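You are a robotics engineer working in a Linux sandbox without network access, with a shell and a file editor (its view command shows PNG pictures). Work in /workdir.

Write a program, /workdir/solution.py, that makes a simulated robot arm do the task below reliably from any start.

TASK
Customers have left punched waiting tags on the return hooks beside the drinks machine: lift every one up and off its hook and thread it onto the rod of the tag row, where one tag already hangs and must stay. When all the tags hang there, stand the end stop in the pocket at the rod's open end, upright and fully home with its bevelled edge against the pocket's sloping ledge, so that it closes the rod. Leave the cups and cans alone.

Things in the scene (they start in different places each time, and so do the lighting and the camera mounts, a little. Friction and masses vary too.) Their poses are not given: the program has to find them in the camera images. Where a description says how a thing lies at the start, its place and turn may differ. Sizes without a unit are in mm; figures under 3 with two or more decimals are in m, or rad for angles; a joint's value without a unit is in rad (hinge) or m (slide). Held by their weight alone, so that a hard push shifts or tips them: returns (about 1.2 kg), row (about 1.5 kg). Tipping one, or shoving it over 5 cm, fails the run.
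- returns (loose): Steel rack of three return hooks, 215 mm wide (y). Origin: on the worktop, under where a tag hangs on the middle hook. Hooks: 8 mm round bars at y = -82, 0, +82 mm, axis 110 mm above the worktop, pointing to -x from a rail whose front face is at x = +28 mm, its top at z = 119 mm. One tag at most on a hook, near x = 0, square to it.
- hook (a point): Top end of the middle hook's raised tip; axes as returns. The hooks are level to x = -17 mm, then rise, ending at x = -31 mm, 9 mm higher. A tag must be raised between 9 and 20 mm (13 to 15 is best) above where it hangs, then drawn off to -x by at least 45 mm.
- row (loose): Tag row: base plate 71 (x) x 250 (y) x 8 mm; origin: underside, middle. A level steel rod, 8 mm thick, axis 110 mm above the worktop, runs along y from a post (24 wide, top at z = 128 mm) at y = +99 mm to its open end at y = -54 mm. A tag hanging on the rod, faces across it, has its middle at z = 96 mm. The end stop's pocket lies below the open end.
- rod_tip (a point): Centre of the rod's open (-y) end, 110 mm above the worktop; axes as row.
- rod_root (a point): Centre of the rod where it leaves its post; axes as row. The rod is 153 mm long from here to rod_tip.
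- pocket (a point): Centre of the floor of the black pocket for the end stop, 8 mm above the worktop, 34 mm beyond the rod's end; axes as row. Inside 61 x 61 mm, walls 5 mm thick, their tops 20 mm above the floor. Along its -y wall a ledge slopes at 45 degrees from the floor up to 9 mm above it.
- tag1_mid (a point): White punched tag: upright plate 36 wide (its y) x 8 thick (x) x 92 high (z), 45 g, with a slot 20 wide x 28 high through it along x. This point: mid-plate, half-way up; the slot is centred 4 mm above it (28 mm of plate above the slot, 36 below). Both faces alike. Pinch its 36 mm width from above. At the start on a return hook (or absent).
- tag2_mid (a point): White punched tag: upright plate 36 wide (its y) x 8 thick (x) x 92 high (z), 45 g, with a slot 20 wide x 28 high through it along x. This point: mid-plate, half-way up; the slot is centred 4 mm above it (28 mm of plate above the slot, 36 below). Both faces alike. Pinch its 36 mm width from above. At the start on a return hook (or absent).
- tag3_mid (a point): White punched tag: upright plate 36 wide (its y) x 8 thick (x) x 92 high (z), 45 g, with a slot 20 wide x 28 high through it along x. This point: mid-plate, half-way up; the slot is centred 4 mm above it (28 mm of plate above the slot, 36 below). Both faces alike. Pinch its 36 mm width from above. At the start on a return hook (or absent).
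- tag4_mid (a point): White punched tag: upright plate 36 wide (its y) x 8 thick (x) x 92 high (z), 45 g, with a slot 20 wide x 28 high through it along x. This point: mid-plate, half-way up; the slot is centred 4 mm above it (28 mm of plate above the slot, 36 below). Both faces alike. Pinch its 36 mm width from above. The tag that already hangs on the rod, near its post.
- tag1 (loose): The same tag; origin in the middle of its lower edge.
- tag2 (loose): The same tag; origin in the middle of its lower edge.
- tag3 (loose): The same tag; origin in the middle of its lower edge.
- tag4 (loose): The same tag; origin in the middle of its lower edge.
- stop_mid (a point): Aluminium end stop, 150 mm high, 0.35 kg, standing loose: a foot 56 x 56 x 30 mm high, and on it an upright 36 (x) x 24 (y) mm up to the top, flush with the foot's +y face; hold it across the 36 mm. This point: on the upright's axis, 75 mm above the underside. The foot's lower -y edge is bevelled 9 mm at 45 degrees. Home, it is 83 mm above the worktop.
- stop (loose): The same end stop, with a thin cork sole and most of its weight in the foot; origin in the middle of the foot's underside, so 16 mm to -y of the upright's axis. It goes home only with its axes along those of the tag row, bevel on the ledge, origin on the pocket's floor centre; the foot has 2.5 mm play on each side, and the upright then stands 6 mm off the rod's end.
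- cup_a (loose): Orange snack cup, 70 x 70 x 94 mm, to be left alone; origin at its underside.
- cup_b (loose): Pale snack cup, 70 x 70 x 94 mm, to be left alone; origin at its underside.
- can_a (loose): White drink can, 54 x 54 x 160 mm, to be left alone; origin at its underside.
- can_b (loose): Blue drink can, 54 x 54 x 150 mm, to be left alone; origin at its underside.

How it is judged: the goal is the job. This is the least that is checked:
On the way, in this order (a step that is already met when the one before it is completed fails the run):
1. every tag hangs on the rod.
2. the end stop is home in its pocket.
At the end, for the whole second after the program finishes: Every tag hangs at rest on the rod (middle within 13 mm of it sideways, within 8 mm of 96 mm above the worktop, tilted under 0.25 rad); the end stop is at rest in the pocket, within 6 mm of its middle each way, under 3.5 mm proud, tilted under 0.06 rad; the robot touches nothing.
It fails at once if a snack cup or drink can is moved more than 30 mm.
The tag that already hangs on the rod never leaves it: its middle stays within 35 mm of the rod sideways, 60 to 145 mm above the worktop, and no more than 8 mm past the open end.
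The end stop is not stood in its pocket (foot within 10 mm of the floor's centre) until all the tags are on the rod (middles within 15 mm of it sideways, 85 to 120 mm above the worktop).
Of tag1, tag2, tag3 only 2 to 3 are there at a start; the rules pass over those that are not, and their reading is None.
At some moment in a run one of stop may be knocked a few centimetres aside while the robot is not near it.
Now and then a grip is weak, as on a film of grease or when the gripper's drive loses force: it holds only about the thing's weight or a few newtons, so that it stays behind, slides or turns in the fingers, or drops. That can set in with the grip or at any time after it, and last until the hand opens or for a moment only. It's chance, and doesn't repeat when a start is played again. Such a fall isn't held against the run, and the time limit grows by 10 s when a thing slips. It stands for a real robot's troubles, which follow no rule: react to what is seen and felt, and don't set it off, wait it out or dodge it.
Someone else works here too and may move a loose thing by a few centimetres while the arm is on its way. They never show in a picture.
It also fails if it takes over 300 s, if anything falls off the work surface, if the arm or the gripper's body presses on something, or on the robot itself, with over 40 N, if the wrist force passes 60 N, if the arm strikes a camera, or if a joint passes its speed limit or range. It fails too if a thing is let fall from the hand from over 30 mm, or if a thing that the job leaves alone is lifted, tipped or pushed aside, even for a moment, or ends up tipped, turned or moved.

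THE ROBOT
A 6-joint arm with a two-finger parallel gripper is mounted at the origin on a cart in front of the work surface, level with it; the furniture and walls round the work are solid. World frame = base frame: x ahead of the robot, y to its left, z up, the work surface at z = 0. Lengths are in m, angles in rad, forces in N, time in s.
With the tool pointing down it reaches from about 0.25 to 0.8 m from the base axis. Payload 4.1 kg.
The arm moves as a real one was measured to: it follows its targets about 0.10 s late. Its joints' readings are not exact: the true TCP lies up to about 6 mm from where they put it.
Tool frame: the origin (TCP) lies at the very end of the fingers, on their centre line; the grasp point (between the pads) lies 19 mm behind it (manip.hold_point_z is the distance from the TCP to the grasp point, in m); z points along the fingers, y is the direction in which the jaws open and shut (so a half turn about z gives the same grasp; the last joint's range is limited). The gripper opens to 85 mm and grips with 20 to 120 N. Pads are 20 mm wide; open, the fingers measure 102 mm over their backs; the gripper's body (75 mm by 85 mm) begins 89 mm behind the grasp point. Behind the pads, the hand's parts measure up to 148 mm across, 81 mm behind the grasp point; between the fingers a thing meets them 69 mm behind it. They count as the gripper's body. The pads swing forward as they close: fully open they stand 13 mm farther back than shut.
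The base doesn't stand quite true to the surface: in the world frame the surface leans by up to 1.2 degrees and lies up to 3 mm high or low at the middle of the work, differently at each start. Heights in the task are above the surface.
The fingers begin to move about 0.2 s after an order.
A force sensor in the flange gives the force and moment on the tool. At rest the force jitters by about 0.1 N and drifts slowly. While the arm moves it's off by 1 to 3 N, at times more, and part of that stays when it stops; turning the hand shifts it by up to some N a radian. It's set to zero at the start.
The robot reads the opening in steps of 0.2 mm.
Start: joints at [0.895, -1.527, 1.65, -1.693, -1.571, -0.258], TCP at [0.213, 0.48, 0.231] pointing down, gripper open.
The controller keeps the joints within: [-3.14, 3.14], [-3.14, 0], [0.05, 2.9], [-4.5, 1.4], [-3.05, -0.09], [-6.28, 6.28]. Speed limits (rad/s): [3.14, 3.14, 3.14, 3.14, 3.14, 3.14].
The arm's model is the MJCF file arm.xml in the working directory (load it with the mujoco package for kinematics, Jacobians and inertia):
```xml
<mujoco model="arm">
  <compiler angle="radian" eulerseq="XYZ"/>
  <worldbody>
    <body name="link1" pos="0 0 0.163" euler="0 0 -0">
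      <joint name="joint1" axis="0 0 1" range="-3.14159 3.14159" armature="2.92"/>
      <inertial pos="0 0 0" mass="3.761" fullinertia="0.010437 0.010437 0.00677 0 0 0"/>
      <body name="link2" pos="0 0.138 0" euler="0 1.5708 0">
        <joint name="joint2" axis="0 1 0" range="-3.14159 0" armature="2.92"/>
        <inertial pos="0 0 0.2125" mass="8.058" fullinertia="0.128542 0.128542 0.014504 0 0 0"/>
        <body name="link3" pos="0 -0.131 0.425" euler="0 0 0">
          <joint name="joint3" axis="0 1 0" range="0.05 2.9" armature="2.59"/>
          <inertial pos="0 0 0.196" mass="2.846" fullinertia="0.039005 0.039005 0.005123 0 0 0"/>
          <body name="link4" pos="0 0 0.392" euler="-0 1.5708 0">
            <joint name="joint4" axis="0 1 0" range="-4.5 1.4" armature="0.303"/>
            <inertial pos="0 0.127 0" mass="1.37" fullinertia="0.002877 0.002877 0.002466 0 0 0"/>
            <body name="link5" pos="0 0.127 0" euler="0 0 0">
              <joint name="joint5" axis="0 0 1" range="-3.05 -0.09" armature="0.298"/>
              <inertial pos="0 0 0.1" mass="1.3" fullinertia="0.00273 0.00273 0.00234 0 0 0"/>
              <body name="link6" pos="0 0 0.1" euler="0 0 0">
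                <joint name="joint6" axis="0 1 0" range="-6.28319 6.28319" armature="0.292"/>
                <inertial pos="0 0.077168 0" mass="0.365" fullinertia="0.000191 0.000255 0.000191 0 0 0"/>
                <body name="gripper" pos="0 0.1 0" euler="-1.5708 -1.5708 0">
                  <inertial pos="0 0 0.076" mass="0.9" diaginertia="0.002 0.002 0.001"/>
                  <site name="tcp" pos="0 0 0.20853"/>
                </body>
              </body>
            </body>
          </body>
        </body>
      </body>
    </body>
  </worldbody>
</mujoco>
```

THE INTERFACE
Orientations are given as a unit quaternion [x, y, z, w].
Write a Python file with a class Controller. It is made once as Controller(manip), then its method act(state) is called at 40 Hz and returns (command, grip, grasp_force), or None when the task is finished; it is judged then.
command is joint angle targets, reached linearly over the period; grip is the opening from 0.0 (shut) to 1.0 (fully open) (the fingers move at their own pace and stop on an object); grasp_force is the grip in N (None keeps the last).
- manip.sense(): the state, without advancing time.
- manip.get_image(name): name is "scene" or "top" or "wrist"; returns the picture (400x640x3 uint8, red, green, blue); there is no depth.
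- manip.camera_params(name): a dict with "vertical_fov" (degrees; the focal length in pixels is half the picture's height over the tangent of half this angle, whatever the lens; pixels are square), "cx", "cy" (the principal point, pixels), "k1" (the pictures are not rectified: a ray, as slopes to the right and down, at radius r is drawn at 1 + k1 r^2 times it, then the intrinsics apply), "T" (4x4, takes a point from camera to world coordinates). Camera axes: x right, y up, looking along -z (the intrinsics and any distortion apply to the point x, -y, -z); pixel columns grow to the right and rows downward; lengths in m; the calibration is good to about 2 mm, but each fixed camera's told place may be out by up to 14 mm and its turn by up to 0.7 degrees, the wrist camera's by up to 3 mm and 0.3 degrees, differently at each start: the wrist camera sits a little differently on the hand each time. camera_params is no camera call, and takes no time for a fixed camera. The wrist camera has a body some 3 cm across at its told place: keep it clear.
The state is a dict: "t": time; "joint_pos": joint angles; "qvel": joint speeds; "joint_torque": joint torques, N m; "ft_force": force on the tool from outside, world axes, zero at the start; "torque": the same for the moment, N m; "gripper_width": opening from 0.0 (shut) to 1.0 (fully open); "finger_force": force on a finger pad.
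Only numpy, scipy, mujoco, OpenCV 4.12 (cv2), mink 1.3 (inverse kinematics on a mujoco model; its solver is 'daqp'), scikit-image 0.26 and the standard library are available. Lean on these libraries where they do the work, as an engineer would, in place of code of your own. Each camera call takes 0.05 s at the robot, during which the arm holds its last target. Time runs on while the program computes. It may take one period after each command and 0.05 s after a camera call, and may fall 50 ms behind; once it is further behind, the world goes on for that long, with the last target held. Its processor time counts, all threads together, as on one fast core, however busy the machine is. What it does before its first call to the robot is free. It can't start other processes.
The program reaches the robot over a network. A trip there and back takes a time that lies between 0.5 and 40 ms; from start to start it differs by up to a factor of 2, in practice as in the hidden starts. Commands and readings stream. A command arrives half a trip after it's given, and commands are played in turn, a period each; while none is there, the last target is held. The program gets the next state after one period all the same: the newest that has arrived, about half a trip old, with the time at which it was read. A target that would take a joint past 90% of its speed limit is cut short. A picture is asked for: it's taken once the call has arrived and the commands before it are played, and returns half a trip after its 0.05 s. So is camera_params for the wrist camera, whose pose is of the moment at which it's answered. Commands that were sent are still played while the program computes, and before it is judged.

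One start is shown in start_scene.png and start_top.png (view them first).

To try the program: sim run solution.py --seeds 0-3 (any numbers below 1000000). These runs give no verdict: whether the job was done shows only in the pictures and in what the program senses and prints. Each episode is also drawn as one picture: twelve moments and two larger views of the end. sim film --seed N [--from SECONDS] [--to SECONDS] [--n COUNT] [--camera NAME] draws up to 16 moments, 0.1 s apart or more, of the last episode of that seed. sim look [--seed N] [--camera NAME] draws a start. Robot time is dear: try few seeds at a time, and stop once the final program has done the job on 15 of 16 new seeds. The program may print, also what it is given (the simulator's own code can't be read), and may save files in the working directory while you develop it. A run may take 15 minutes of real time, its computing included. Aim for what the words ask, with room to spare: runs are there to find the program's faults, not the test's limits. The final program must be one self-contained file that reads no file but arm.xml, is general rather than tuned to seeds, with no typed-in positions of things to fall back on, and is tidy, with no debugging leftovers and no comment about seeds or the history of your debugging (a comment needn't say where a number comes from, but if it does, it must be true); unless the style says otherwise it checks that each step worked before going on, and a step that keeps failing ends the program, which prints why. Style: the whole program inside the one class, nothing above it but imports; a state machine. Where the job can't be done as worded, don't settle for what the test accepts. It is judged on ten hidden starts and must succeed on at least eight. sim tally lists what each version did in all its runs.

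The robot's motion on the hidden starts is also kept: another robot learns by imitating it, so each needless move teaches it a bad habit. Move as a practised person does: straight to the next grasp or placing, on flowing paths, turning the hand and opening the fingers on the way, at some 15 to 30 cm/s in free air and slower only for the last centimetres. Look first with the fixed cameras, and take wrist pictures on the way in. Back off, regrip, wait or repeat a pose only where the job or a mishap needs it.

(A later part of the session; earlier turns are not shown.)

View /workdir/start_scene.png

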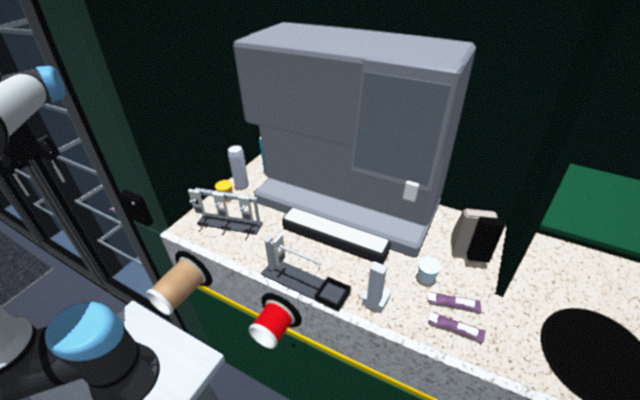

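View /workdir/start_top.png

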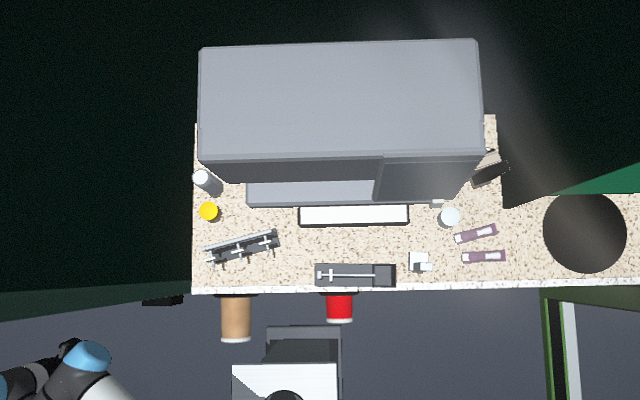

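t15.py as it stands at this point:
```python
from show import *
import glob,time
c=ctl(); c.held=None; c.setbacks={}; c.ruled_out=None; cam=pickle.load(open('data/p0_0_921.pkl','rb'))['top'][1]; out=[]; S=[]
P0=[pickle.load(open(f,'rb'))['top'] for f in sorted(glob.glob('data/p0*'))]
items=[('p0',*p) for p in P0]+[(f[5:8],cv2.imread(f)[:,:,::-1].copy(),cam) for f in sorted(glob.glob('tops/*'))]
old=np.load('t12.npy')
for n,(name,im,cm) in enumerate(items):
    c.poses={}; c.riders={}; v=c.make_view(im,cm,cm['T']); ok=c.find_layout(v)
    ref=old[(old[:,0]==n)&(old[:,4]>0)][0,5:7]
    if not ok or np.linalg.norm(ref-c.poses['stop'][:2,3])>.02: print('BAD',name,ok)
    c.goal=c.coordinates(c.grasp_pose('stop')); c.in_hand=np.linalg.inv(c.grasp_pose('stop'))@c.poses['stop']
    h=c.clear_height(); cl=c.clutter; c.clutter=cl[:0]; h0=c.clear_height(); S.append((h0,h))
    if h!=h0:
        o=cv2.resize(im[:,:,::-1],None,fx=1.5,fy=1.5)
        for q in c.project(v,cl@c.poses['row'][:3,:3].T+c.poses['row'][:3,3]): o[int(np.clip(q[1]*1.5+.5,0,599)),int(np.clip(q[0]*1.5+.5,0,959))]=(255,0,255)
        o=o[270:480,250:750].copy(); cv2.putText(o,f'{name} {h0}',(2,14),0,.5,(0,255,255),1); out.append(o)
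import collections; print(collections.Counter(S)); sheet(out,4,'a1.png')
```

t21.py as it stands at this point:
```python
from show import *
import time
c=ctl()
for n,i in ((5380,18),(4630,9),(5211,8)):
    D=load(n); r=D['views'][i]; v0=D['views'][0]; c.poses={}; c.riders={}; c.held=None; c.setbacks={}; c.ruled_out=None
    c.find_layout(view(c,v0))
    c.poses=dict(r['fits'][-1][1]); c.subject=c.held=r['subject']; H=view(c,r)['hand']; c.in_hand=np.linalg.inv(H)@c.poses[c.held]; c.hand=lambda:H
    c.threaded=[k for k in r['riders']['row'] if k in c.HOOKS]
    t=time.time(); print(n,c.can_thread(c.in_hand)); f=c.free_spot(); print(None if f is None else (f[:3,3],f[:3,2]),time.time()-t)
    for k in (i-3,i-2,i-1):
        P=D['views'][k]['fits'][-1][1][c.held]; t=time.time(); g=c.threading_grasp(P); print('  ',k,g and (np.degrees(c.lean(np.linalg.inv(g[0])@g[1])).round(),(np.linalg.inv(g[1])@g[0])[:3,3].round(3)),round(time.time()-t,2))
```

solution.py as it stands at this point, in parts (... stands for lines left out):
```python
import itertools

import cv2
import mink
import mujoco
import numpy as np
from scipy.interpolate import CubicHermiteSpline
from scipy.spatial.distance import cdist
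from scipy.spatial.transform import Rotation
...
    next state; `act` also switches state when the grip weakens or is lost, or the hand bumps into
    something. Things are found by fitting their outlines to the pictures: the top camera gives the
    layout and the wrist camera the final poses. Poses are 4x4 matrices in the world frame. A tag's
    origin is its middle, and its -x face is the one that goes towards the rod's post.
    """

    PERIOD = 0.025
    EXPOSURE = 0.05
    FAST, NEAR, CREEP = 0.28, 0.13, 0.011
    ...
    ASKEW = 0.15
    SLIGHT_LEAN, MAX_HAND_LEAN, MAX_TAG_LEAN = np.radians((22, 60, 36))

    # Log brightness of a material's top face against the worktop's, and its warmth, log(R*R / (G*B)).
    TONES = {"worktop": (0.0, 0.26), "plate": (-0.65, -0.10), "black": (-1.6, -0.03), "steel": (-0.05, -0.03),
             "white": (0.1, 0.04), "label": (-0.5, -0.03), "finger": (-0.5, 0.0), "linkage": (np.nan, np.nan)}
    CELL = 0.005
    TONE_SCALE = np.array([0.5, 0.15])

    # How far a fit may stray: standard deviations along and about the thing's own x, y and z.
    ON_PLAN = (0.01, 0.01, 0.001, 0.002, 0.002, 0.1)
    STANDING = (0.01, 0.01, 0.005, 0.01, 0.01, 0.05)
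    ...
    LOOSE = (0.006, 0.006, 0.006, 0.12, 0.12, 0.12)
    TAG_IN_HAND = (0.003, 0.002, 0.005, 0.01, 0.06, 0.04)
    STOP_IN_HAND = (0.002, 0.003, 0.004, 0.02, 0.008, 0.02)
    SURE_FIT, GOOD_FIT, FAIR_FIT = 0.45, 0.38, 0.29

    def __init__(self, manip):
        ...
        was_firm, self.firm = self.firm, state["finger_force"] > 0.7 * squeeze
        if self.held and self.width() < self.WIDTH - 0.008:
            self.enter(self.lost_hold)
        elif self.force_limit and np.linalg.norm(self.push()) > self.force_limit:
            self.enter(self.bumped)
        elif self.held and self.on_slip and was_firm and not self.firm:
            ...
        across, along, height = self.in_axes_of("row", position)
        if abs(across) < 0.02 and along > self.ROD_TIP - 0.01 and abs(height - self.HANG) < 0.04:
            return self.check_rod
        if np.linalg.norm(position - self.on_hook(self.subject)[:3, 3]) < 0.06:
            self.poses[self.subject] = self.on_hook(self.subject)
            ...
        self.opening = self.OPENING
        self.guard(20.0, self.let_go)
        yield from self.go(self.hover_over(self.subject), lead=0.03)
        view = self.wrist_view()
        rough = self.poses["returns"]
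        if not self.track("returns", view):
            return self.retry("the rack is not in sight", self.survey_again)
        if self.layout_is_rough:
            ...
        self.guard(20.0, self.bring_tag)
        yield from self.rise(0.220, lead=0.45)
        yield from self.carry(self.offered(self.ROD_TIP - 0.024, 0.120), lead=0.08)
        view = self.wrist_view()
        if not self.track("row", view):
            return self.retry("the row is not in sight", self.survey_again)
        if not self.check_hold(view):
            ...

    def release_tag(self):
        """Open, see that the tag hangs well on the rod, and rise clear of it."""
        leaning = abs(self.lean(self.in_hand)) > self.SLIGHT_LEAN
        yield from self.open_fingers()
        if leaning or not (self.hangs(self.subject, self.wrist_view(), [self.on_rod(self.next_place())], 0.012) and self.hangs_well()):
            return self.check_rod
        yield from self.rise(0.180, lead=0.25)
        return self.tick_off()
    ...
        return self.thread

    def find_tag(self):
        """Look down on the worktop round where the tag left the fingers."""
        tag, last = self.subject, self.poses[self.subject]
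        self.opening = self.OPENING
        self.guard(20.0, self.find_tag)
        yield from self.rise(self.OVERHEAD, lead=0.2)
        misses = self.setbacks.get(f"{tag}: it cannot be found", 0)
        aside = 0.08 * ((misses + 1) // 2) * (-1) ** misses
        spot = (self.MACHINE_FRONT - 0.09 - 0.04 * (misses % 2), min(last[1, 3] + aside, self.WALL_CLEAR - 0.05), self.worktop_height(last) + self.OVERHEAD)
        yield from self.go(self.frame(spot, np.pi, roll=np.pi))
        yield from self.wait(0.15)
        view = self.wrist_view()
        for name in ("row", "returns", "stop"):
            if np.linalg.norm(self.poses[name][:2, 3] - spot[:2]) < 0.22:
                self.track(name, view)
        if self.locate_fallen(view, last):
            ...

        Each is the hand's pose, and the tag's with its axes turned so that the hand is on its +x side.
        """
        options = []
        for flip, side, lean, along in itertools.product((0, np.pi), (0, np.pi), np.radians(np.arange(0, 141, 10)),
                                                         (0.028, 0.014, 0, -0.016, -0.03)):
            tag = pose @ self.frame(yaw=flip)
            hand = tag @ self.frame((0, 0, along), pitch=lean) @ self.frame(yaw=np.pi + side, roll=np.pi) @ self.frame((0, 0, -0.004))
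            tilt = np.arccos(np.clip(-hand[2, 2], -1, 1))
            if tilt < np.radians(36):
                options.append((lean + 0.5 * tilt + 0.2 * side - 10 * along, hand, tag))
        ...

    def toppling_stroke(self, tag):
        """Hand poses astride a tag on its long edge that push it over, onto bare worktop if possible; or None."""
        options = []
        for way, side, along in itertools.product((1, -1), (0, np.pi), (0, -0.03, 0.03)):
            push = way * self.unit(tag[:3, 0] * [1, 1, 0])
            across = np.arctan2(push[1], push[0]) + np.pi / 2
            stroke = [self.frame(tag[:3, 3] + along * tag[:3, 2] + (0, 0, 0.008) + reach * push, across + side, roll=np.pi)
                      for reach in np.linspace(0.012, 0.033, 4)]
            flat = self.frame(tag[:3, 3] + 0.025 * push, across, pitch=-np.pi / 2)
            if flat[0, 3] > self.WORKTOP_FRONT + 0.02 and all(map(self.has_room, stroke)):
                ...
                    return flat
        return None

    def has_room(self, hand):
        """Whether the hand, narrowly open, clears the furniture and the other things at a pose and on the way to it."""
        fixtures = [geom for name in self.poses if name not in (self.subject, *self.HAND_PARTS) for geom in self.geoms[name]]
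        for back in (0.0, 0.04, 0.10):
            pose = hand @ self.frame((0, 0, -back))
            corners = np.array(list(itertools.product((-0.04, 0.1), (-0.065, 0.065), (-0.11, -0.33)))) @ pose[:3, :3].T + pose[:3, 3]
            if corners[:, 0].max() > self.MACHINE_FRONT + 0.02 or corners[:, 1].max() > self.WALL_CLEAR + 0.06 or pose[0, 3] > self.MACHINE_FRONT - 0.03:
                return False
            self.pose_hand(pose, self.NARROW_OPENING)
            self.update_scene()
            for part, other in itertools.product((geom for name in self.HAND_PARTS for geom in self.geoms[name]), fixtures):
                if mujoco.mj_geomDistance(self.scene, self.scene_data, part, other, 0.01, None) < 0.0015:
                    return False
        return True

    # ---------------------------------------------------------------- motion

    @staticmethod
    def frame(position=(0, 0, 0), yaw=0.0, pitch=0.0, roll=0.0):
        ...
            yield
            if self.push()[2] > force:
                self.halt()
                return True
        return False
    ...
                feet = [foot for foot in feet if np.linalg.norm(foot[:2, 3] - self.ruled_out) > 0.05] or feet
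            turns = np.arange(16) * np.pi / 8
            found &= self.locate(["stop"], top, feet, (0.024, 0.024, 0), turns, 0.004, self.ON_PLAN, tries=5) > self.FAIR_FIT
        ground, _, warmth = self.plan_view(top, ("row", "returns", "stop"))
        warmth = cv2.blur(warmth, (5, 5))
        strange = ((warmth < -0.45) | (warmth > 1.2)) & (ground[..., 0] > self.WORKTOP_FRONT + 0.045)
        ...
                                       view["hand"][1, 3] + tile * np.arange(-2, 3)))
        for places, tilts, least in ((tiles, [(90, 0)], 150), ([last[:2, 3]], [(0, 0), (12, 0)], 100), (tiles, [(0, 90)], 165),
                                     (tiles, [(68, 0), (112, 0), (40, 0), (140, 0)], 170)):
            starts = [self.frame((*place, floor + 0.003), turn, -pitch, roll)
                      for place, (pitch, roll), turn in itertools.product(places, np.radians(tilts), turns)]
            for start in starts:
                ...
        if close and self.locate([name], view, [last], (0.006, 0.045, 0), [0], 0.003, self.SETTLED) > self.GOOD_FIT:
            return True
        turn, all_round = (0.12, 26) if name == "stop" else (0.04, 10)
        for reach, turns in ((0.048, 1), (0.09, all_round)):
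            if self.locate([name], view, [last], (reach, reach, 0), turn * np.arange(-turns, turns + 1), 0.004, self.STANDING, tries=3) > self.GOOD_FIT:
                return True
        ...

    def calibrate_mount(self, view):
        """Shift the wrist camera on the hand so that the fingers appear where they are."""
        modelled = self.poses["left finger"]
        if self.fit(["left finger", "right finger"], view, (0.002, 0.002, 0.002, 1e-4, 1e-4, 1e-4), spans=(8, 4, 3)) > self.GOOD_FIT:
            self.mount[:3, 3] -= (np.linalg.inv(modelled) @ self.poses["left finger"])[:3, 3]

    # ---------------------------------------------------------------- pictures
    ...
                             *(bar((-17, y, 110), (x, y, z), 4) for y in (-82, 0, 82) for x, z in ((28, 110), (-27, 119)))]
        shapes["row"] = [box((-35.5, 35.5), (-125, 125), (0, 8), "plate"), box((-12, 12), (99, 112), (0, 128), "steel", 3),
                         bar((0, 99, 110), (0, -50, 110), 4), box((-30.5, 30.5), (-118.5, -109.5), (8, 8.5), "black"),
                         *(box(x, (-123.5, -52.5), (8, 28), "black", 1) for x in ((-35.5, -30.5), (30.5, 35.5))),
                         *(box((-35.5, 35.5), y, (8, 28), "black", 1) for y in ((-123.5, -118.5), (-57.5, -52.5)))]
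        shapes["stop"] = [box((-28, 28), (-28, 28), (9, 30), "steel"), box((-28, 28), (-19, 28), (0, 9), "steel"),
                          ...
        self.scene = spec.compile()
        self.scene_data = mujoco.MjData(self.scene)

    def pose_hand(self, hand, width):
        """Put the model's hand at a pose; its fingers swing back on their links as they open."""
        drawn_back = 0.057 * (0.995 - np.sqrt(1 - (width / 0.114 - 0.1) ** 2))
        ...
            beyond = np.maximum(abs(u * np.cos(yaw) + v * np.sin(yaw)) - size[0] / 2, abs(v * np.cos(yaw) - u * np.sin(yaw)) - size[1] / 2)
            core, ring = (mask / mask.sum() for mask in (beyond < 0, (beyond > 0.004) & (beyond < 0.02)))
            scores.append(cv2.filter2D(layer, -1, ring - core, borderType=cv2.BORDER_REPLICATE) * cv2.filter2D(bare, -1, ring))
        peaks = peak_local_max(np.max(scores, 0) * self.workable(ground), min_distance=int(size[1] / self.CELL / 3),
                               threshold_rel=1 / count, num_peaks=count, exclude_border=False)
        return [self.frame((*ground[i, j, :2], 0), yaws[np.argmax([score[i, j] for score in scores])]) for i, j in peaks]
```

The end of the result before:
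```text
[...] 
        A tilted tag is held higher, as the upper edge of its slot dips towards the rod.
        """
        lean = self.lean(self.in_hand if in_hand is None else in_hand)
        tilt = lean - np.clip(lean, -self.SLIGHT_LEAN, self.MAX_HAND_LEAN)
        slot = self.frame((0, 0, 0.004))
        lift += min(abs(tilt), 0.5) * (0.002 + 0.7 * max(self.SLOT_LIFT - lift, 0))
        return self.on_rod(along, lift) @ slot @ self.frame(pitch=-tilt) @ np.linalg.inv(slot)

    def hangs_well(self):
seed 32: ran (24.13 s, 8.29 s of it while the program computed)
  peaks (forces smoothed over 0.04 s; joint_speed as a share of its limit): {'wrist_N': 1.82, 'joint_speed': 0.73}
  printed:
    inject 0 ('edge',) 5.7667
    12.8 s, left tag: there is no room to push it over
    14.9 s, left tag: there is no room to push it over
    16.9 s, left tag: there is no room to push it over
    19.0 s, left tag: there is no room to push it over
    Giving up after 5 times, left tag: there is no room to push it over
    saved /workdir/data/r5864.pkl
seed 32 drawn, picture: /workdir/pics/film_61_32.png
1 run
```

```bash
cd /workdir && sim film --seed 31 --from 26.8 --to 27.9 --n 12 --camera scene; grep -h upsets runs.log | sed 's/.*upsets//' | sort | uniq | head -30; awk 'length>120{print NR": "$0}' solution.py
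```

```bash
cd /workdir && python3 - <<'E'
import cv2,glob,os,numpy as np
f=max(glob.glob('pics/part_*_31.png'),key=os.path.getmtime); im=cv2.imread(f); h,w=225,300
T=[cv2.resize(im[r*h:(r+1)*h,c*w:(c+1)*w][110:200,130:250],None,fx=3,fy=3,interpolation=cv2.INTER_CUBIC) for r in range(3) for c in range(4)]
cv2.imwrite('a0.png',np.vstack([np.hstack(T[i:i+4]) for i in (0,4,8)]))
E
```

View /workdir/a0.png

```text
picture: /workdir/pics/part_4_31.png
: ['stop knocked at 12.0 s']
: ['stop knocked at 12.1 s']
: ['stop knocked at 14.6 s']
: ['stop knocked at 17.9 s']
: ['stop knocked at 26.8 s']
: ['stop knocked at 38.7 s']
: ['stop knocked at 42.6 s']
: ['stop knocked at 9.2 s']
: ['stop was moved 16 mm at 8.1 s']
: ['stop was moved 18 mm at 27.1 s']
: ['stop was moved 19 mm at 28.0 s']
: ['stop was moved 22 mm at 23.9 s']
: ['stop was moved 25 mm at 12.1 s']
: ['stop was moved 27 mm at 9.7 s', 'stop knocked at 40.8 s']
: ['stop was moved 32 mm at 27.8 s']
: ['stop was moved 32 mm at 3.5 s']
: ['stop was moved 35 mm at 47.0 s', 'stop knocked at 47.8 s']
253:         if leaning or not (self.hangs(self.subject, self.wrist_view(), [self.on_rod(self.next_place())], 0.012) and self.hangs_well()):
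315:             if height < sole and (yield from self.touch(self.in_pocket(height, 0.0005) @ np.linalg.inv(self.in_hand), speed, 5.0)):
400:         if not self.hangs(tag, view, [self.on_rod(along) for along in np.arange(place + 0.004, self.ROD_TIP + 0.006, -0.016)], 0.008):
417:         spot = (self.MACHINE_FRONT - 0.09 - 0.04 * (misses % 2), min(last[1, 3] + aside, self.WALL_CLEAR - 0.05), self.worktop_height(last) + self.OVERHEAD)
455:             if self.locate([tag], self.wrist_view(), [expected], (0.01, 0.01, 0.01), [0], 0.002, self.LOOSE) < self.FAIR_FIT:
495:             return upright @ self.frame(roll=swing if abs(swing) > self.ASKEW / 2 else 0) @ self.frame((0, 0, 0.004), np.pi, roll=np.pi)
535:         return (x > self.WORKTOP_FRONT - 0.007) & (x < self.MACHINE_FRONT) & (y < self.WALL_CLEAR + 0.03) & (np.hypot(x, y) < self.REACH)
543:         """Whether a tag held like this can be brought onto the rod; the hand leans far only with its camera uppermost."""
566:         return np.abs(error[:2, 3]).max() < 0.005 and abs(error[2, 3]) < 0.006 and np.trace(error[:3, :3]) > 1 + 2 * np.cos(0.1)
587:             hand = tag @ self.frame((0, 0, along), pitch=lean) @ self.frame(yaw=np.pi + side, roll=np.pi) @ self.frame((0, 0, -0.004))
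595:         return next(((hand, tag) for hand, tag in self.grasps(pose) if self.can_thread(np.linalg.inv(hand) @ tag)), None)
603:             stroke = [self.frame(tag[:3, 3] + along * tag[:3, 2] + (0, 0, 0.008) + reach * push, across + side, roll=np.pi)
607:                 options.append(((not self.is_bare(flat), abs(along), abs(self.coordinates(stroke[0]) - self.goal)[3]), stroke))
614:         taken = (abs(row[:, 0]) < 0.04) & (abs(row[:, 1]) < 0.13) | (abs(rack[:, 0] - 0.021) < 0.035) & (abs(rack[:, 1]) < 0.113)
626:                 if self.is_bare(flat) and self.has_room(flat @ np.linalg.inv(self.in_hand)) and self.threading_grasp(flat):
632:         fixtures = [geom for name in self.poses if name not in (self.subject, *self.HAND_PARTS) for geom in self.geoms[name]]
635:             corners = np.array(list(itertools.product((-0.04, 0.1), (-0.065, 0.065), (-0.11, -0.33)))) @ pose[:3, :3].T + pose[:3, 3]
636:             if corners[:, 0].max() > self.MACHINE_FRONT + 0.02 or corners[:, 1].max() > self.WALL_CLEAR + 0.06 or pose[0, 3] > self.MACHINE_FRONT - 0.03:
640:             for part, other in itertools.product((geom for name in self.HAND_PARTS for geom in self.geoms[name]), fixtures):
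788:         effort, self.layout_is_rough = 1 + sum(count for reason, count in self.setbacks.items() if "not all found" in reason), True
790:         scores = [self.locate([name], top, [plate @ self.frame((-middle, 0, 0)) for plate in plates], (0.016 * effort, 0.032 * effort, 0),
799:             found &= self.locate(["stop"], top, feet, (0.024, 0.024, 0), turns, 0.004, self.ON_PLAN, tries=5) > self.FAIR_FIT
816:             scores += [self.locate([tag], view, [self.on_hook(tag)], (0.008, 0, 0), [0], 0.002, self.HANGING) for tag in self.HOOKS]
832:         self.riders["returns"] = [other for other in self.riders["returns"] if other != tag] + ([tag] if waiting else [])
837:         for swings, turns, enough in ([0], [0], self.GOOD_FIT), (0.19 * np.arange(-2, 3), (-0.2, 0, 0.2), self.FAIR_FIT + 0.04):
845:         """Search the worktop under the hand for the subject: flat, upright where it fell, on its long edge, or leaning."""
849:         for places, tilts, least in ((tiles, [(90, 0)], 150), ([last[:2, 3]], [(0, 0), (12, 0)], 100), (tiles, [(0, 90)], 165),
868:             if self.locate([name], view, [last], (reach, reach, 0), turn * np.arange(-turns, turns + 1), 0.004, self.STANDING, tries=3) > self.GOOD_FIT:
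897:         if self.fit(["left finger", "right finger"], view, (0.002, 0.002, 0.002, 1e-4, 1e-4, 1e-4), spans=(8, 4, 3)) > self.GOOD_FIT:
957:         shapes["returns"] = [box((-9, 51), (-107.5, 107.5), (0, 5), "plate"), box((28, 40), (-106, 106), (103, 119), "steel", 2.5),
959:                              *(bar((-17, y, 110), (x, y, z), 4) for y in (-82, 0, 82) for x, z in ((28, 110), (-27, 119)))]
960:         shapes["row"] = [box((-35.5, 35.5), (-125, 125), (0, 8), "plate"), box((-12, 12), (99, 112), (0, 128), "steel", 3),
972:         shapes["palm"] = [box((-38, 38), (-43, 43), (-210, -108), "linkage"), box((38, 100), (-37, 0), (-210, -170), "linkage")]
1030:             mujoco.mj_multiRay(self.scene, self.scene_data, eye.copy(), rays, None, True, unseen, geom, distance, facing, len(geom), 10.0)
1042:             self.edges[name][:, :12].reshape(-1, 4, 3) @ self.poses[name][:3, :3].T + np.outer([1, 0, 0, 0], self.poses[name][:3, 3])
1053:         points, pixels, along, sight, geom, rounding = (v[keep] for v in (points, pixels, along, sight, geom, radius * (1 - is_bar)))
1075:         tones, colour = (sum(self.sample(view[layer], line + k * beside) for k in (-1, 0, 1)) / 3 for layer in ("tones", "image"))
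1086:         """Move things onto the edges near their outline; returns the share of the outline that the picture bears out."""
1103:                 step = np.linalg.solve(weighted @ jacobian + np.diag(stiffness), weighted @ offset[rows, best] - stiffness * drift)
1123:         return scores.max() * min(len(outline[0]) / view["least points"], 1), self.frame(shifts[scores.argmax()]) @ start
1127:         found = [self.search(names, view, start @ self.frame(yaw=turn), reach, step, level) for start in starts for turn in turns]
1141:         x, y = np.meshgrid(np.arange(self.WORKTOP_FRONT - 0.02, self.MACHINE_FRONT + 0.06, self.CELL), np.arange(-0.7, 0.3, self.CELL), indexing="ij")
1146:             covered = np.isin(self.cast(top["pose"][:3, 3], ground)[0], [geom for name in known for geom in self.geoms[name]])
1158:             beyond = np.maximum(abs(u * np.cos(yaw) + v * np.sin(yaw)) - size[0] / 2, abs(v * np.cos(yaw) - u * np.sin(yaw)) - size[1] / 2)
1160:             scores.append(cv2.filter2D(layer, -1, ring - core, borderType=cv2.BORDER_REPLICATE) * cv2.filter2D(bare, -1, ring))
1163:         return [self.frame((*ground[i, j, :2], 0), yaws[np.argmax([score[i, j] for score in scores])]) for i, j in peaks]
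```

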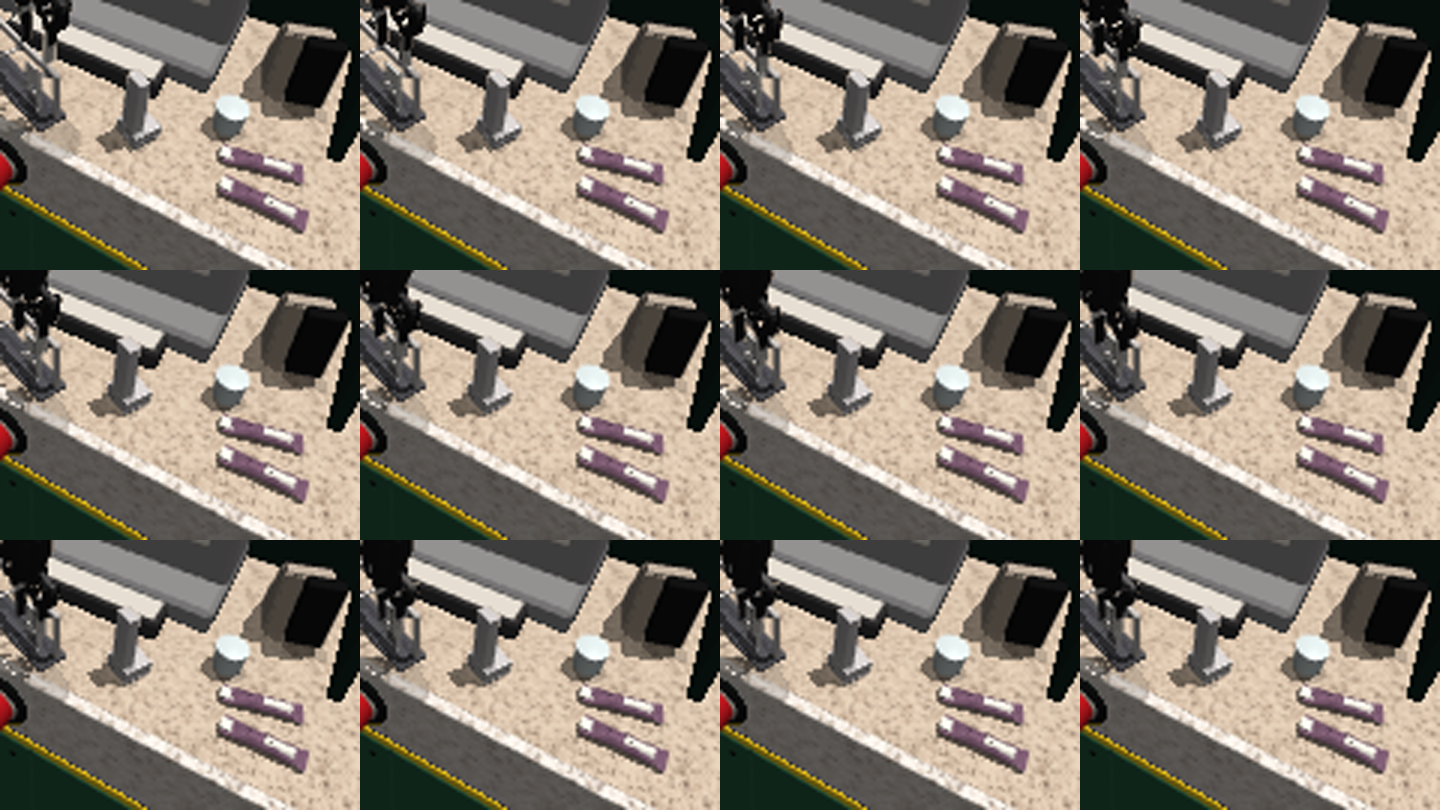

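```bash
cd /workdir && cp solution.py v3.py && python3 - <<'E'
s=open('solution.py').read()
def rep(a,b,n=1):
    global s
    assert s.count(a)==n,(a,s.count(a))
    s=s.replace(a,b)
def cut(a,b,new):
    global s
    i=s.index(a); j=s.index(b,i); s=s[:i]+new+s[j:]
s=s.replace('np.linalg.inv(','inv(').replace('np.linalg.norm(','norm(').replace('np.linalg.solve(','solve(').replace('itertools.product(','product(')
rep('import itertools\n','from itertools import product\n')
rep('from scipy.interpolate','from numpy.linalg import inv, norm, solve\nfrom scipy.interpolate')
cut('    PERIOD = 0.025','    # Log brightness','''    PERIOD, EXPOSURE = 0.025, 0.05
    FAST, NEAR, CREEP, ACCELERATION = 0.28, 0.13, 0.011, 1.1
    FULL_OPENING, OPENING, NARROW_OPENING = 0.085, 0.058, 0.050
    TAG_SQUEEZE, STOP_SQUEEZE = 20.0, 30.0
    MAX_SETBACKS = 4

    # The fingertips wait HOVER above a grasp, and pass over everything at OVERHEAD above the worktop.
    HOVER, OVERHEAD = 0.058, 0.19

    # The room to work in: the hand passes the side wall at y = WALL_CLEAR and keeps short of the machine in x.
    WALL_CLEAR, WORKTOP_FRONT, MACHINE_FRONT, REACH = 0.23, 0.36, 0.58, 0.8

    # Lengths in the rack's and the row's own axes. A tag's middle hangs at HANG; it is raised by HOOK_LIFT
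    # to leave its hook and by SLOT_LIFT to slide along the rod.
    HOOKS = {"left tag": 0.082, "middle tag": 0.0, "right tag": -0.082}
    HANG, HOOK_LIFT, SLOT_LIFT = 0.096, 0.0145, 0.009
    ROD_TIP, ROD_PLACES = -0.054, (0.038, 0.013, -0.012)
    POCKET, POCKET_DEPTH = (0.0, -0.088, 0.008), 0.020

    # A tag and the stop are both pinched across WIDTH. A tag that hangs more than ASKEW off plumb is hung again.
    WIDTH, ASKEW = 0.036, 0.15
    SLIGHT_LEAN, MAX_HAND_LEAN, MAX_TAG_LEAN = np.radians((22, 60, 36))
    HAND_PARTS = ("left finger", "right finger", "palm")

''')
rep('''    CELL = 0.005
    TONE_SCALE = np.array([0.5, 0.15])
''','''    TONE_SCALE = np.array([0.5, 0.15])
    PLAN_CELL = 0.005
''')
s=s.replace('self.CELL','self.PLAN_CELL')
rep('''    SURE_FIT, GOOD_FIT''','''
    # Shares of an outline that the picture must bear out.
    SURE_FIT, GOOD_FIT''')
rep('''    origin is its middle, and its -x face is the one that goes towards the rod's post.
''','''    origin is its middle, and its -x face is the one that goes towards the rod's post. The `subject`
    is the thing being dealt with, and `riders` lists the tags that hang on the rack and on the row.
''')
rep('''        leaning = abs(self.lean(self.in_hand)) > self.SLIGHT_LEAN
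        yield from self.open_fingers()
        if leaning or not (self.hangs(self.subject, self.wrist_view(), [self.on_rod(self.next_place())], 0.012) and self.hangs_well()):
''','''        leaning, place = abs(self.lean(self.in_hand)) > self.SLIGHT_LEAN, self.on_rod(self.next_place())
        yield from self.open_fingers()
        if leaning or not (self.hangs(self.subject, self.wrist_view(), [place], 0.012) and self.hangs_well()):
''')
rep('''            if height < sole and (yield from self.touch(self.in_pocket(height, 0.0005) @ inv(self.in_hand), speed, 5.0)):
''','''            hand = self.in_pocket(height, 0.0005) @ inv(self.in_hand)
            if height < sole and (yield from self.touch(hand, speed, 5.0)):
''')
rep('''        if not self.hangs(tag, view, [self.on_rod(along) for along in np.arange(place + 0.004, self.ROD_TIP + 0.006, -0.016)], 0.008):
            return self.retry("it is not on the rod", self.find_tag)
''','''        places = [self.on_rod(along) for along in np.arange(place + 0.004, self.ROD_TIP + 0.006, -0.016)]
        if not self.hangs(tag, view, places, 0.008):
            return self.retry("it is not on the rod", self.find_tag)
''')
rep('''        """Look down on the worktop round where the tag left the fingers."""''','''        """Look down on the worktop round where the tag left the fingers, from a new spot after each miss."""''')
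cut('''        aside = 0.08 * (''','''        yield from self.wait(0.15)''','''        x = self.MACHINE_FRONT - 0.09 - 0.04 * (misses % 2)
        y = min(last[1, 3] + 0.08 * ((misses + 1) // 2) * (-1) ** misses, self.WALL_CLEAR - 0.05)
        yield from self.go(self.frame((x, y, self.worktop_height(last) + self.OVERHEAD), np.pi, roll=np.pi))
''')
rep("[:2, 3] - spot[:2]) < 0.22","[:2, 3] - (x, y)) < 0.22")
rep('''            if self.locate([tag], self.wrist_view(), [expected], (0.01, 0.01, 0.01), [0], 0.002, self.LOOSE) < self.FAIR_FIT:
''','''            view = self.wrist_view()
            if self.locate([tag], view, [expected], (0.01, 0.01, 0.01), [0], 0.002, self.LOOSE) < self.FAIR_FIT:
''')
rep('''            return upright @ self.frame(roll=swing if abs(swing) > self.ASKEW / 2 else 0) @ self.frame((0, 0, 0.004), np.pi, roll=np.pi)
''','''            tag = upright @ self.frame(roll=swing) if abs(swing) > self.ASKEW / 2 else upright
            return tag @ self.frame((0, 0, 0.004), np.pi, roll=np.pi)
''')
rep('''        return (x > self.WORKTOP_FRONT - 0.007) & (x < self.MACHINE_FRONT) & (y < self.WALL_CLEAR + 0.03) & (np.hypot(x, y) < self.REACH)
''','''        on_worktop = (x > self.WORKTOP_FRONT - 0.007) & (x < self.MACHINE_FRONT) & (y < self.WALL_CLEAR + 0.03)
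        return on_worktop & (np.hypot(x, y) < self.REACH)
''')
rep('"""Whether a tag held like this can be brought onto the rod; the hand leans far only with its camera uppermost."""','"""Whether a tag held like this can be threaded; the hand leans far only with its camera uppermost."""')
rep('''        return np.abs(error[:2, 3]).max() < 0.005 and abs(error[2, 3]) < 0.006 and np.trace(error[:3, :3]) > 1 + 2 * np.cos(0.1)
''','''        return (abs(error[:3, 3]) < (0.005, 0.005, 0.006)).all() and Rotation.from_matrix(error[:3, :3]).magnitude() < 0.1
'''.replace("        return (abs(error[:3, 3]) < (0.005, 0.005, 0.006)).all() and Rotation.from_matrix(error[:3, :3]).magnitude() < 0.1\n","        turn = Rotation.from_matrix(error[:3, :3]).magnitude()\n        return (abs(error[:3, 3]) < (0.005, 0.005, 0.006)).all() and turn < 0.1\n"))
cut('''        for flip, side, lean, along in product''','''            tilt = np.arccos''','''        leans, alongs = np.radians(np.arange(0, 141, 10)), (0.028, 0.014, 0, -0.016, -0.03)
        for flip, side, lean, along in product((0, np.pi), (0, np.pi), leans, alongs):
            tag = pose @ self.frame(yaw=flip)
            hand = tag @ self.frame((0, 0, along), pitch=lean) @ self.frame((0, 0, 0.004), np.pi + side, roll=np.pi)
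''')
rep('''            stroke = [self.frame(tag[:3, 3] + along * tag[:3, 2] + (0, 0, 0.008) + reach * push, across + side, roll=np.pi)
                      for reach in np.linspace(0.012, 0.033, 4)]
''','''            spot = tag[:3, 3] + along * tag[:3, 2] + (0, 0, 0.008)
            stroke = [self.frame(spot + way * push, across + side, roll=np.pi) for way in np.linspace(0.012, 0.033, 4)]
'''.replace("way * push","step * push").replace("for way in","for step in").replace("np.linspace(0.012, 0.033, 4)","steps"))
rep('''        options = []
        for way, side, along''','''        options, steps = [], np.linspace(0.012, 0.033, 4)
        for way, side, along''')
rep('''                options.append(((not self.is_bare(flat), abs(along), abs(self.coordinates(stroke[0]) - self.goal)[3]), stroke))
''','''                turn = abs(self.coordinates(stroke[0]) - self.goal)[3]
                options.append(((not self.is_bare(flat), abs(along), turn), stroke))
''')
rep('''        taken = (abs(row[:, 0]) < 0.04) & (abs(row[:, 1]) < 0.13) | (abs(rack[:, 0] - 0.021) < 0.035) & (abs(rack[:, 1]) < 0.113)
        taken |= (abs(stop[:, :2]) < 0.045).all(1)
        return self.workable(outline - [0.02, 0, 0]).all() and not taken.any() and not self.near_clutter(outline, 0.015)
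''','''        footprints = (row, (0.04, 0.13)), (rack - (0.021, 0, 0), (0.035, 0.113)), (stop, (0.045, 0.045))
        taken = any((abs(points[:, :2]) < half).all(1).any() for points, half in footprints)
        return self.workable(outline - (0.02, 0, 0)).all() and not taken and not self.near_clutter(outline, 0.015)
''')
cut('    def has_room','    # ---------------------------------------------------------------- motion','''    def has_room(self, hand):
        """Whether the hand, narrowly open, clears the furniture and the other things at a pose and on the way to it."""
        others = self.geoms_of(name for name in self.poses if name not in (self.subject, *self.HAND_PARTS))
        body = np.array(list(product((-0.04, 0.1), (-0.065, 0.065), (-0.11, -0.33))))
        for back in (0.0, 0.04, 0.10):
            pose = hand @ self.frame((0, 0, -back))
            x, y, _ = (body @ pose[:3, :3].T + pose[:3, 3]).max(0)
            if x > self.MACHINE_FRONT + 0.02 or y > self.WALL_CLEAR + 0.06 or pose[0, 3] > self.MACHINE_FRONT - 0.03:
                return False
            self.pose_hand(pose, self.NARROW_OPENING)
            self.update_scene()
            for part, other in product(self.geoms_of(self.HAND_PARTS), others):
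                if mujoco.mj_geomDistance(self.scene, self.scene_data, part, other, 0.01, None) < 0.0015:
                    return False
        return True

''')
rep('''    def pose_hand(self''','''    def geoms_of(self, names):
        return [geom for name in names for geom in self.geoms[name]]

    def pose_hand(self''')
rep("[geom for name in known for geom in self.geoms[name]]","self.geoms_of(known)")
cut('''        effort, self.layout_is_rough''','''        ground, _, warmth = self.plan_view(top, ("row", "returns", "stop"))''','''        effort = 1 + sum(count for reason, count in self.setbacks.items() if "not all found" in reason)
        self.layout_is_rough, found = True, True
        plates = self.islands(self.plan_view(top), (0.064, 0.225), np.arange(-1.3, 1.31, 0.1), 0.4, 2 + 2 * effort)
        reach, turns = (0.016 * effort, 0.032 * effort, 0), 0.05 * np.arange(-1 - effort, 2 + effort)
        for name, middle in ("row", 0.0), ("returns", 0.021):
            starts = [plate @ self.frame((-middle, 0, 0)) for plate in plates]
            found &= self.locate([name], top, starts, reach, turns, 0.004, self.ON_PLAN, tries=4) > self.GOOD_FIT
        if self.held != "stop":
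            feet = self.islands(self.plan_view(top, ("row", "returns")), (0.06, 0.06), (0, np.pi / 4), 0.3, 3 * effort)
            if self.ruled_out is not None:
                feet = [foot for foot in feet if norm(foot[:2, 3] - self.ruled_out) > 0.05] or feet
            reach, turns = (0.024, 0.024, 0), np.arange(16) * np.pi / 8
            found &= self.locate(["stop"], top, feet, reach, turns, 0.004, self.ON_PLAN, tries=5) > self.FAIR_FIT
''')
rep('''            scores += [self.locate([tag], view, [self.on_hook(tag)], (0.008, 0, 0), [0], 0.002, self.HANGING) for tag in self.HOOKS]
''','''            scores += [self.locate([tag], view, [self.on_hook(tag)], (0.008, 0, 0), [0], 0.002, self.HANGING)
                       for tag in self.HOOKS]
''')
rep('''        self.riders["returns"] = [other for other in self.riders["returns"] if other != tag] + ([tag] if waiting else [])
''','''        others = [other for other in self.riders["returns"] if other != tag]
        self.riders["returns"] = others + [tag] if waiting else others
''')
rep('''        for swings, turns, enough in ([0], [0], self.GOOD_FIT), (0.19 * np.arange(-2, 3), (-0.2, 0, 0.2), self.FAIR_FIT + 0.04):
''','''        for swings, turns, enough in (([0], [0], self.GOOD_FIT),
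                                      (0.19 * np.arange(-2, 3), (-0.2, 0, 0.2), self.FAIR_FIT + 0.04)):
''')
rep('"""Search the worktop under the hand for the subject: flat, upright where it fell, on its long edge, or leaning."""','"""Search the worktop for the subject: flat, upright where it fell, on its long edge, or leaning."""')
cut('''        for places, tilts, least in''','''            starts = [self.frame((*place''','''        for places, tilts, least in ((tiles, [(90, 0)], 150), ([last[:2, 3]], [(0, 0), (12, 0)], 100),
                                     (tiles, [(0, 90)], 165), (tiles, [(68, 0), (112, 0), (40, 0), (140, 0)], 170)):
''')
cut('''        for reach, turns in ((0.048, 1)''','''                return True''','''        for reach, count in (0.048, 1), (0.09, all_round):
            turns = turn * np.arange(-count, count + 1)
            if self.locate([name], view, [last], (reach, reach, 0), turns, 0.004, self.STANDING, 3) > self.GOOD_FIT:
''')
rep('''        modelled = self.poses["left finger"]
        if self.fit(["left finger", "right finger"], view, (0.002, 0.002, 0.002, 1e-4, 1e-4, 1e-4), spans=(8, 4, 3)) > self.GOOD_FIT:
''','''        modelled, shift_only = self.poses["left finger"], (0.002, 0.002, 0.002, 1e-4, 1e-4, 1e-4)
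        if self.fit(["left finger", "right finger"], view, shift_only, spans=(8, 4, 3)) > self.GOOD_FIT:
''')
cut('''        shapes["returns"] =''','''                         *(box(x, (-123.5''','''        shapes["returns"] = [box((-9, 51), (-107.5, 107.5), (0, 5), "plate"),
                             box((28, 40), (-106, 106), (103, 119), "steel", 2.5),
                             *(bar((34, y, 8), (34, y, 105), 6) for y in (-100, 100)),
                             *(bar((-17, y, 110), (28, y, 110), 4) for y in (-82, 0, 82)),
                             *(bar((-17, y, 110), (-27, y, 119), 4) for y in (-82, 0, 82))]
        shapes["row"] = [box((-35.5, 35.5), (-125, 125), (0, 8), "plate"),
                         box((-12, 12), (99, 112), (0, 128), "steel", 3),
                         bar((0, 99, 110), (0, -50, 110), 4),
                         box((-30.5, 30.5), (-118.5, -109.5), (8, 8.5), "black"),
''')
rep('''"linkage"), box((38, 100)''','''"linkage"),
                          box((38, 100)''')
rep('''            mujoco.mj_multiRay(self.scene, self.scene_data, eye.copy(), rays, None, True, unseen, geom, distance, facing, len(geom), 10.0)
''','''            mujoco.mj_multiRay(self.scene, self.scene_data, eye.copy(), rays, None, True, unseen,
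                               geom, distance, facing, len(geom), 10.0)
''')
rep('''@ self.poses[name][:3, :3].T + np.outer([1, 0, 0, 0], self.poses[name][:3, 3])
            for name in names])''','''@ self.poses[name][:3, :3].T
            + np.outer([1, 0, 0, 0], self.poses[name][:3, 3]) for name in names])''')
rep('''        points, pixels, along, sight, geom, rounding = (v[keep] for v in (points, pixels, along, sight, geom, radius * (1 - is_bar)))
''','''        points, pixels, along, sight, geom = (values[keep] for values in (points, pixels, along, sight, geom))
        rounding = (radius * (1 - is_bar))[keep]
''')
rep('''for k in (-1, 0, 1)) / 3 for layer in ("tones", "image"))''','''for k in (-1, 0, 1)) / 3
                         for layer in ("tones", "image"))''')
rep('"""Move things onto the edges near their outline; returns the share of the outline that the picture bears out."""','"""Move things onto the edges near their outline; returns the share of it that the picture bears out."""')
rep('''        return scores.max() * min(len(outline[0]) / view["least points"], 1), self.frame(shifts[scores.argmax()]) @ start
''','''        evidence = min(len(outline[0]) / view["least points"], 1)
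        return evidence * scores.max(), self.frame(shifts[scores.argmax()]) @ start
''')
rep('''step, level) for start in starts for turn in turns]''','''step, level)
                 for start, turn in product(starts, turns)]''')
rep('''self.PLAN_CELL), np.arange(-0.7, 0.3, self.PLAN_CELL), indexing="ij")''','''self.PLAN_CELL),
                           np.arange(-0.7, self.WALL_CLEAR + 0.07, self.PLAN_CELL), indexing="ij")''')
cut('''            beyond = np.maximum(''','''        peaks = peak''','''            across, along = u * np.cos(yaw) + v * np.sin(yaw), v * np.cos(yaw) - u * np.sin(yaw)
            beyond = np.maximum(abs(across) - size[0] / 2, abs(along) - size[1] / 2)
            core, ring = (mask / mask.sum() for mask in (beyond < 0, (beyond > 0.004) & (beyond < 0.02)))
            contrast = cv2.filter2D(layer, -1, ring - core, borderType=cv2.BORDER_REPLICATE)
            scores.append(contrast * cv2.filter2D(bare, -1, ring))
''')
s=s[:s.index('        peaks = peak')]+'''        best = np.max(scores, 0) * self.workable(ground)
        peaks = peak_local_max(best, min_distance=int(size[1] / self.PLAN_CELL / 3), threshold_rel=1 / count,
                               num_peaks=count, exclude_border=False)
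        return [self.frame((*ground[i, j, :2], 0), yaws[np.argmax(scores, 0)[i, j]]) for i, j in peaks]
'''
open('solution.py','w').write(s)
E
awk 'length>120{print NR": "$0}' solution.py; python3 -m pyflakes solution.py 2>&1 | head; python3 t15.py; python3 t21.py; sed -n '575,680p' solution.py
```

```text
1131:                 step = solve(weighted @ jacobian + np.diag(stiffness), weighted @ offset[rows, best] - stiffness * drift)
Counter({(0.062, 0.062): 88, (0.142, 0.142): 54, (0.142, 0.17): 4, (0.062, 0.17): 2})
5380 False
(array([0.41, 0.01, 0.  ]), array([-0., -1.,  0.])) 0.047994136810302734
   15 (np.float64(60.0), array([0.  , 0.  , 0.03])) 0.01
   16 None 0.02
   17 None 0.02
4630 False
(array([ 0.52, -0.02,  0.  ]), array([0., 1., 0.])) 0.06024980545043945
   6 None 0.02
   7 None 0.02
   8 None 0.02
5211 False
(array([ 0.51, -0.04,  0.  ]), array([-0., -1.,  0.])) 0.01667022705078125
   5 None 0.02
   6 None 0.02
   7 None 0.02
        turn = Rotation.from_matrix(error[:3, :3]).magnitude()
        return (abs(error[:3, 3]) < (0.005, 0.005, 0.006)).all() and turn < 0.1

    def clear_height(self):
        """How high the stop's sole must be to pass, turning as it may, straight from where it is to the pocket."""
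        path = np.linspace((self.pose_of(self.goal) @ self.in_hand)[:3, 3], self.in_pocket(0, 0.012)[:3, 3], 40)
        rack, row = self.in_axes_of("returns", path), self.in_axes_of("row", path)
        if ((abs(row[:, 0]) < 0.08) & (abs(row[:, 1] - 0.04) < 0.115)).any() or self.near_clutter(path[8:-8], 0.045):
            return 0.170
        if ((abs(rack[:, 0] - 0.005) < 0.10) & (abs(rack[:, 1]) < 0.165)).any():
            return 0.142
        return 0.062

    def grasps(self, pose):
        """The ways with room round them to pinch a fallen tag, fingertips at its upper face, handiest first.

        Each is the hand's pose, and the tag's with its axes turned so that the hand is on its +x side.
        """
        options = []
        leans, alongs = np.radians(np.arange(0, 141, 10)), (0.028, 0.014, 0, -0.016, -0.03)
        for flip, side, lean, along in product((0, np.pi), (0, np.pi), leans, alongs):
            tag = pose @ self.frame(yaw=flip)
            hand = tag @ self.frame((0, 0, along), pitch=lean) @ self.frame((0, 0, 0.004), np.pi + side, roll=np.pi)
            tilt = np.arccos(np.clip(-hand[2, 2], -1, 1))
            if tilt < np.radians(36):
                options.append((lean + 0.5 * tilt + 0.2 * side - 10 * along, hand, tag))
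        return ((hand, tag) for _, hand, tag in sorted(options, key=lambda option: option[0]) if self.has_room(hand))

    def threading_grasp(self, pose):
        """The handiest of those grasps with which the tag can be threaded; or None."""
        return next(((hand, tag) for hand, tag in self.grasps(pose) if self.can_thread(inv(hand) @ tag)), None)

    def toppling_stroke(self, tag):
        """Hand poses astride a tag on its long edge that push it over, onto bare worktop if possible; or None."""
        options, steps = [], np.linspace(0.012, 0.033, 4)
        for way, side, along in product((1, -1), (0, np.pi), (0, -0.03, 0.03)):
            push = way * self.unit(tag[:3, 0] * [1, 1, 0])
            across = np.arctan2(push[1], push[0]) + np.pi / 2
            spot = tag[:3, 3] + along * tag[:3, 2] + (0, 0, 0.008)
            stroke = [self.frame(spot + step * push, across + side, roll=np.pi) for step in steps]
            flat = self.frame(tag[:3, 3] + 0.025 * push, across, pitch=-np.pi / 2)
            if flat[0, 3] > self.WORKTOP_FRONT + 0.02 and all(map(self.has_room, stroke)):
                turn = abs(self.coordinates(stroke[0]) - self.goal)[3]
                options.append(((not self.is_bare(flat), abs(along), turn), stroke))
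        return min(options, key=lambda option: option[0])[1] if options else None

    def is_bare(self, flat):
        """Whether there is bare worktop for a tag to lie flat at a pose."""
        outline = np.array([(flat @ [0, y, z, 1])[:3] for y in (-0.018, 0.018) for z in (-0.046, 0, 0.046)])
        row, rack, stop = (self.in_axes_of(name, outline) for name in ("row", "returns", "stop"))
        footprints = (row, (0.04, 0.13)), (rack - (0.021, 0, 0), (0.035, 0.113)), (stop, (0.045, 0.045))
        taken = any((abs(points[:, :2]) < half).all(1).any() for points, half in footprints)
        return self.workable(outline - (0.02, 0, 0)).all() and not taken and not self.near_clutter(outline, 0.015)

    def free_spot(self):
        """The nearest place to lay the held tag flat from which it can be picked up for threading; or None."""
        here = self.hand()[:3, 3]
        spots = product(np.arange(self.WORKTOP_FRONT + 0.04, self.MACHINE_FRONT - 0.03, 0.015),
                                  here[1] + np.arange(-0.5, 0.51, 0.025))
        for spot in sorted(spots, key=lambda spot: norm(spot - here[:2])):
            for yaw in np.arange(8) * np.pi / 4:
                flat = self.frame((*spot, self.worktop_height(self.frame((*spot, 0))) + 0.003), yaw, pitch=-np.pi / 2)
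                if self.is_bare(flat) and self.has_room(flat @ inv(self.in_hand)) and self.threading_grasp(flat):
                    return flat
        return None

    def has_room(self, hand):
        """Whether the hand, narrowly open, clears the furniture and the other things at a pose and on the way to it."""
        others = self.geoms_of(name for name in self.poses if name not in (self.subject, *self.HAND_PARTS))
        body = np.array(list(product((-0.04, 0.1), (-0.065, 0.065), (-0.11, -0.33))))
        for back in (0.0, 0.04, 0.10):
            pose = hand @ self.frame((0, 0, -back))
            x, y, _ = (body @ pose[:3, :3].T + pose[:3, 3]).max(0)
            if x > self.MACHINE_FRONT + 0.02 or y > self.WALL_CLEAR + 0.06 or pose[0, 3] > self.MACHINE_FRONT - 0.03:
                return False
            self.pose_hand(pose, self.NARROW_OPENING)
            self.update_scene()
            for part, other in product(self.geoms_of(self.HAND_PARTS), others):
                if mujoco.mj_geomDistance(self.scene, self.scene_data, part, other, 0.01, None) < 0.0015:
                    return False
        return True

    # ---------------------------------------------------------------- motion

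    @staticmethod
    def frame(position=(0, 0, 0), yaw=0.0, pitch=0.0, roll=0.0):
        pose = np.eye(4)
        pose[:3, :3] = Rotation.from_euler("ZYX", [yaw, pitch, roll]).as_matrix()
        pose[:3, 3] = position
        return pose

    def pose_of(self, coordinates):
        return self.frame(coordinates[:3], *coordinates[3:])

    @staticmethod
    def coordinates(pose):
        """Position, yaw, pitch and roll of a hand pose, the yaw within the last joint's range."""
        yaw, pitch, roll = Rotation.from_matrix(pose[:3, :3]).as_euler("ZYX")
        return np.r_[pose[:3, 3], (yaw + 1.25) % (2 * np.pi) - 1.25, pitch, roll % (2 * np.pi)]

    def hand(self, joints=None):
        self.arm_data.qpos[:] = self.state["joint_pos"] if joints is None else joints
        mujoco.mj_kinematics(self.arm.model, self.arm_data)
        pose, tcp = np.eye(4), self.arm_data.site("tcp")
        pose[:3, :3], pose[:3, 3] = tcp.xmat.reshape(3, 3), tcp.xpos
        return pose
```

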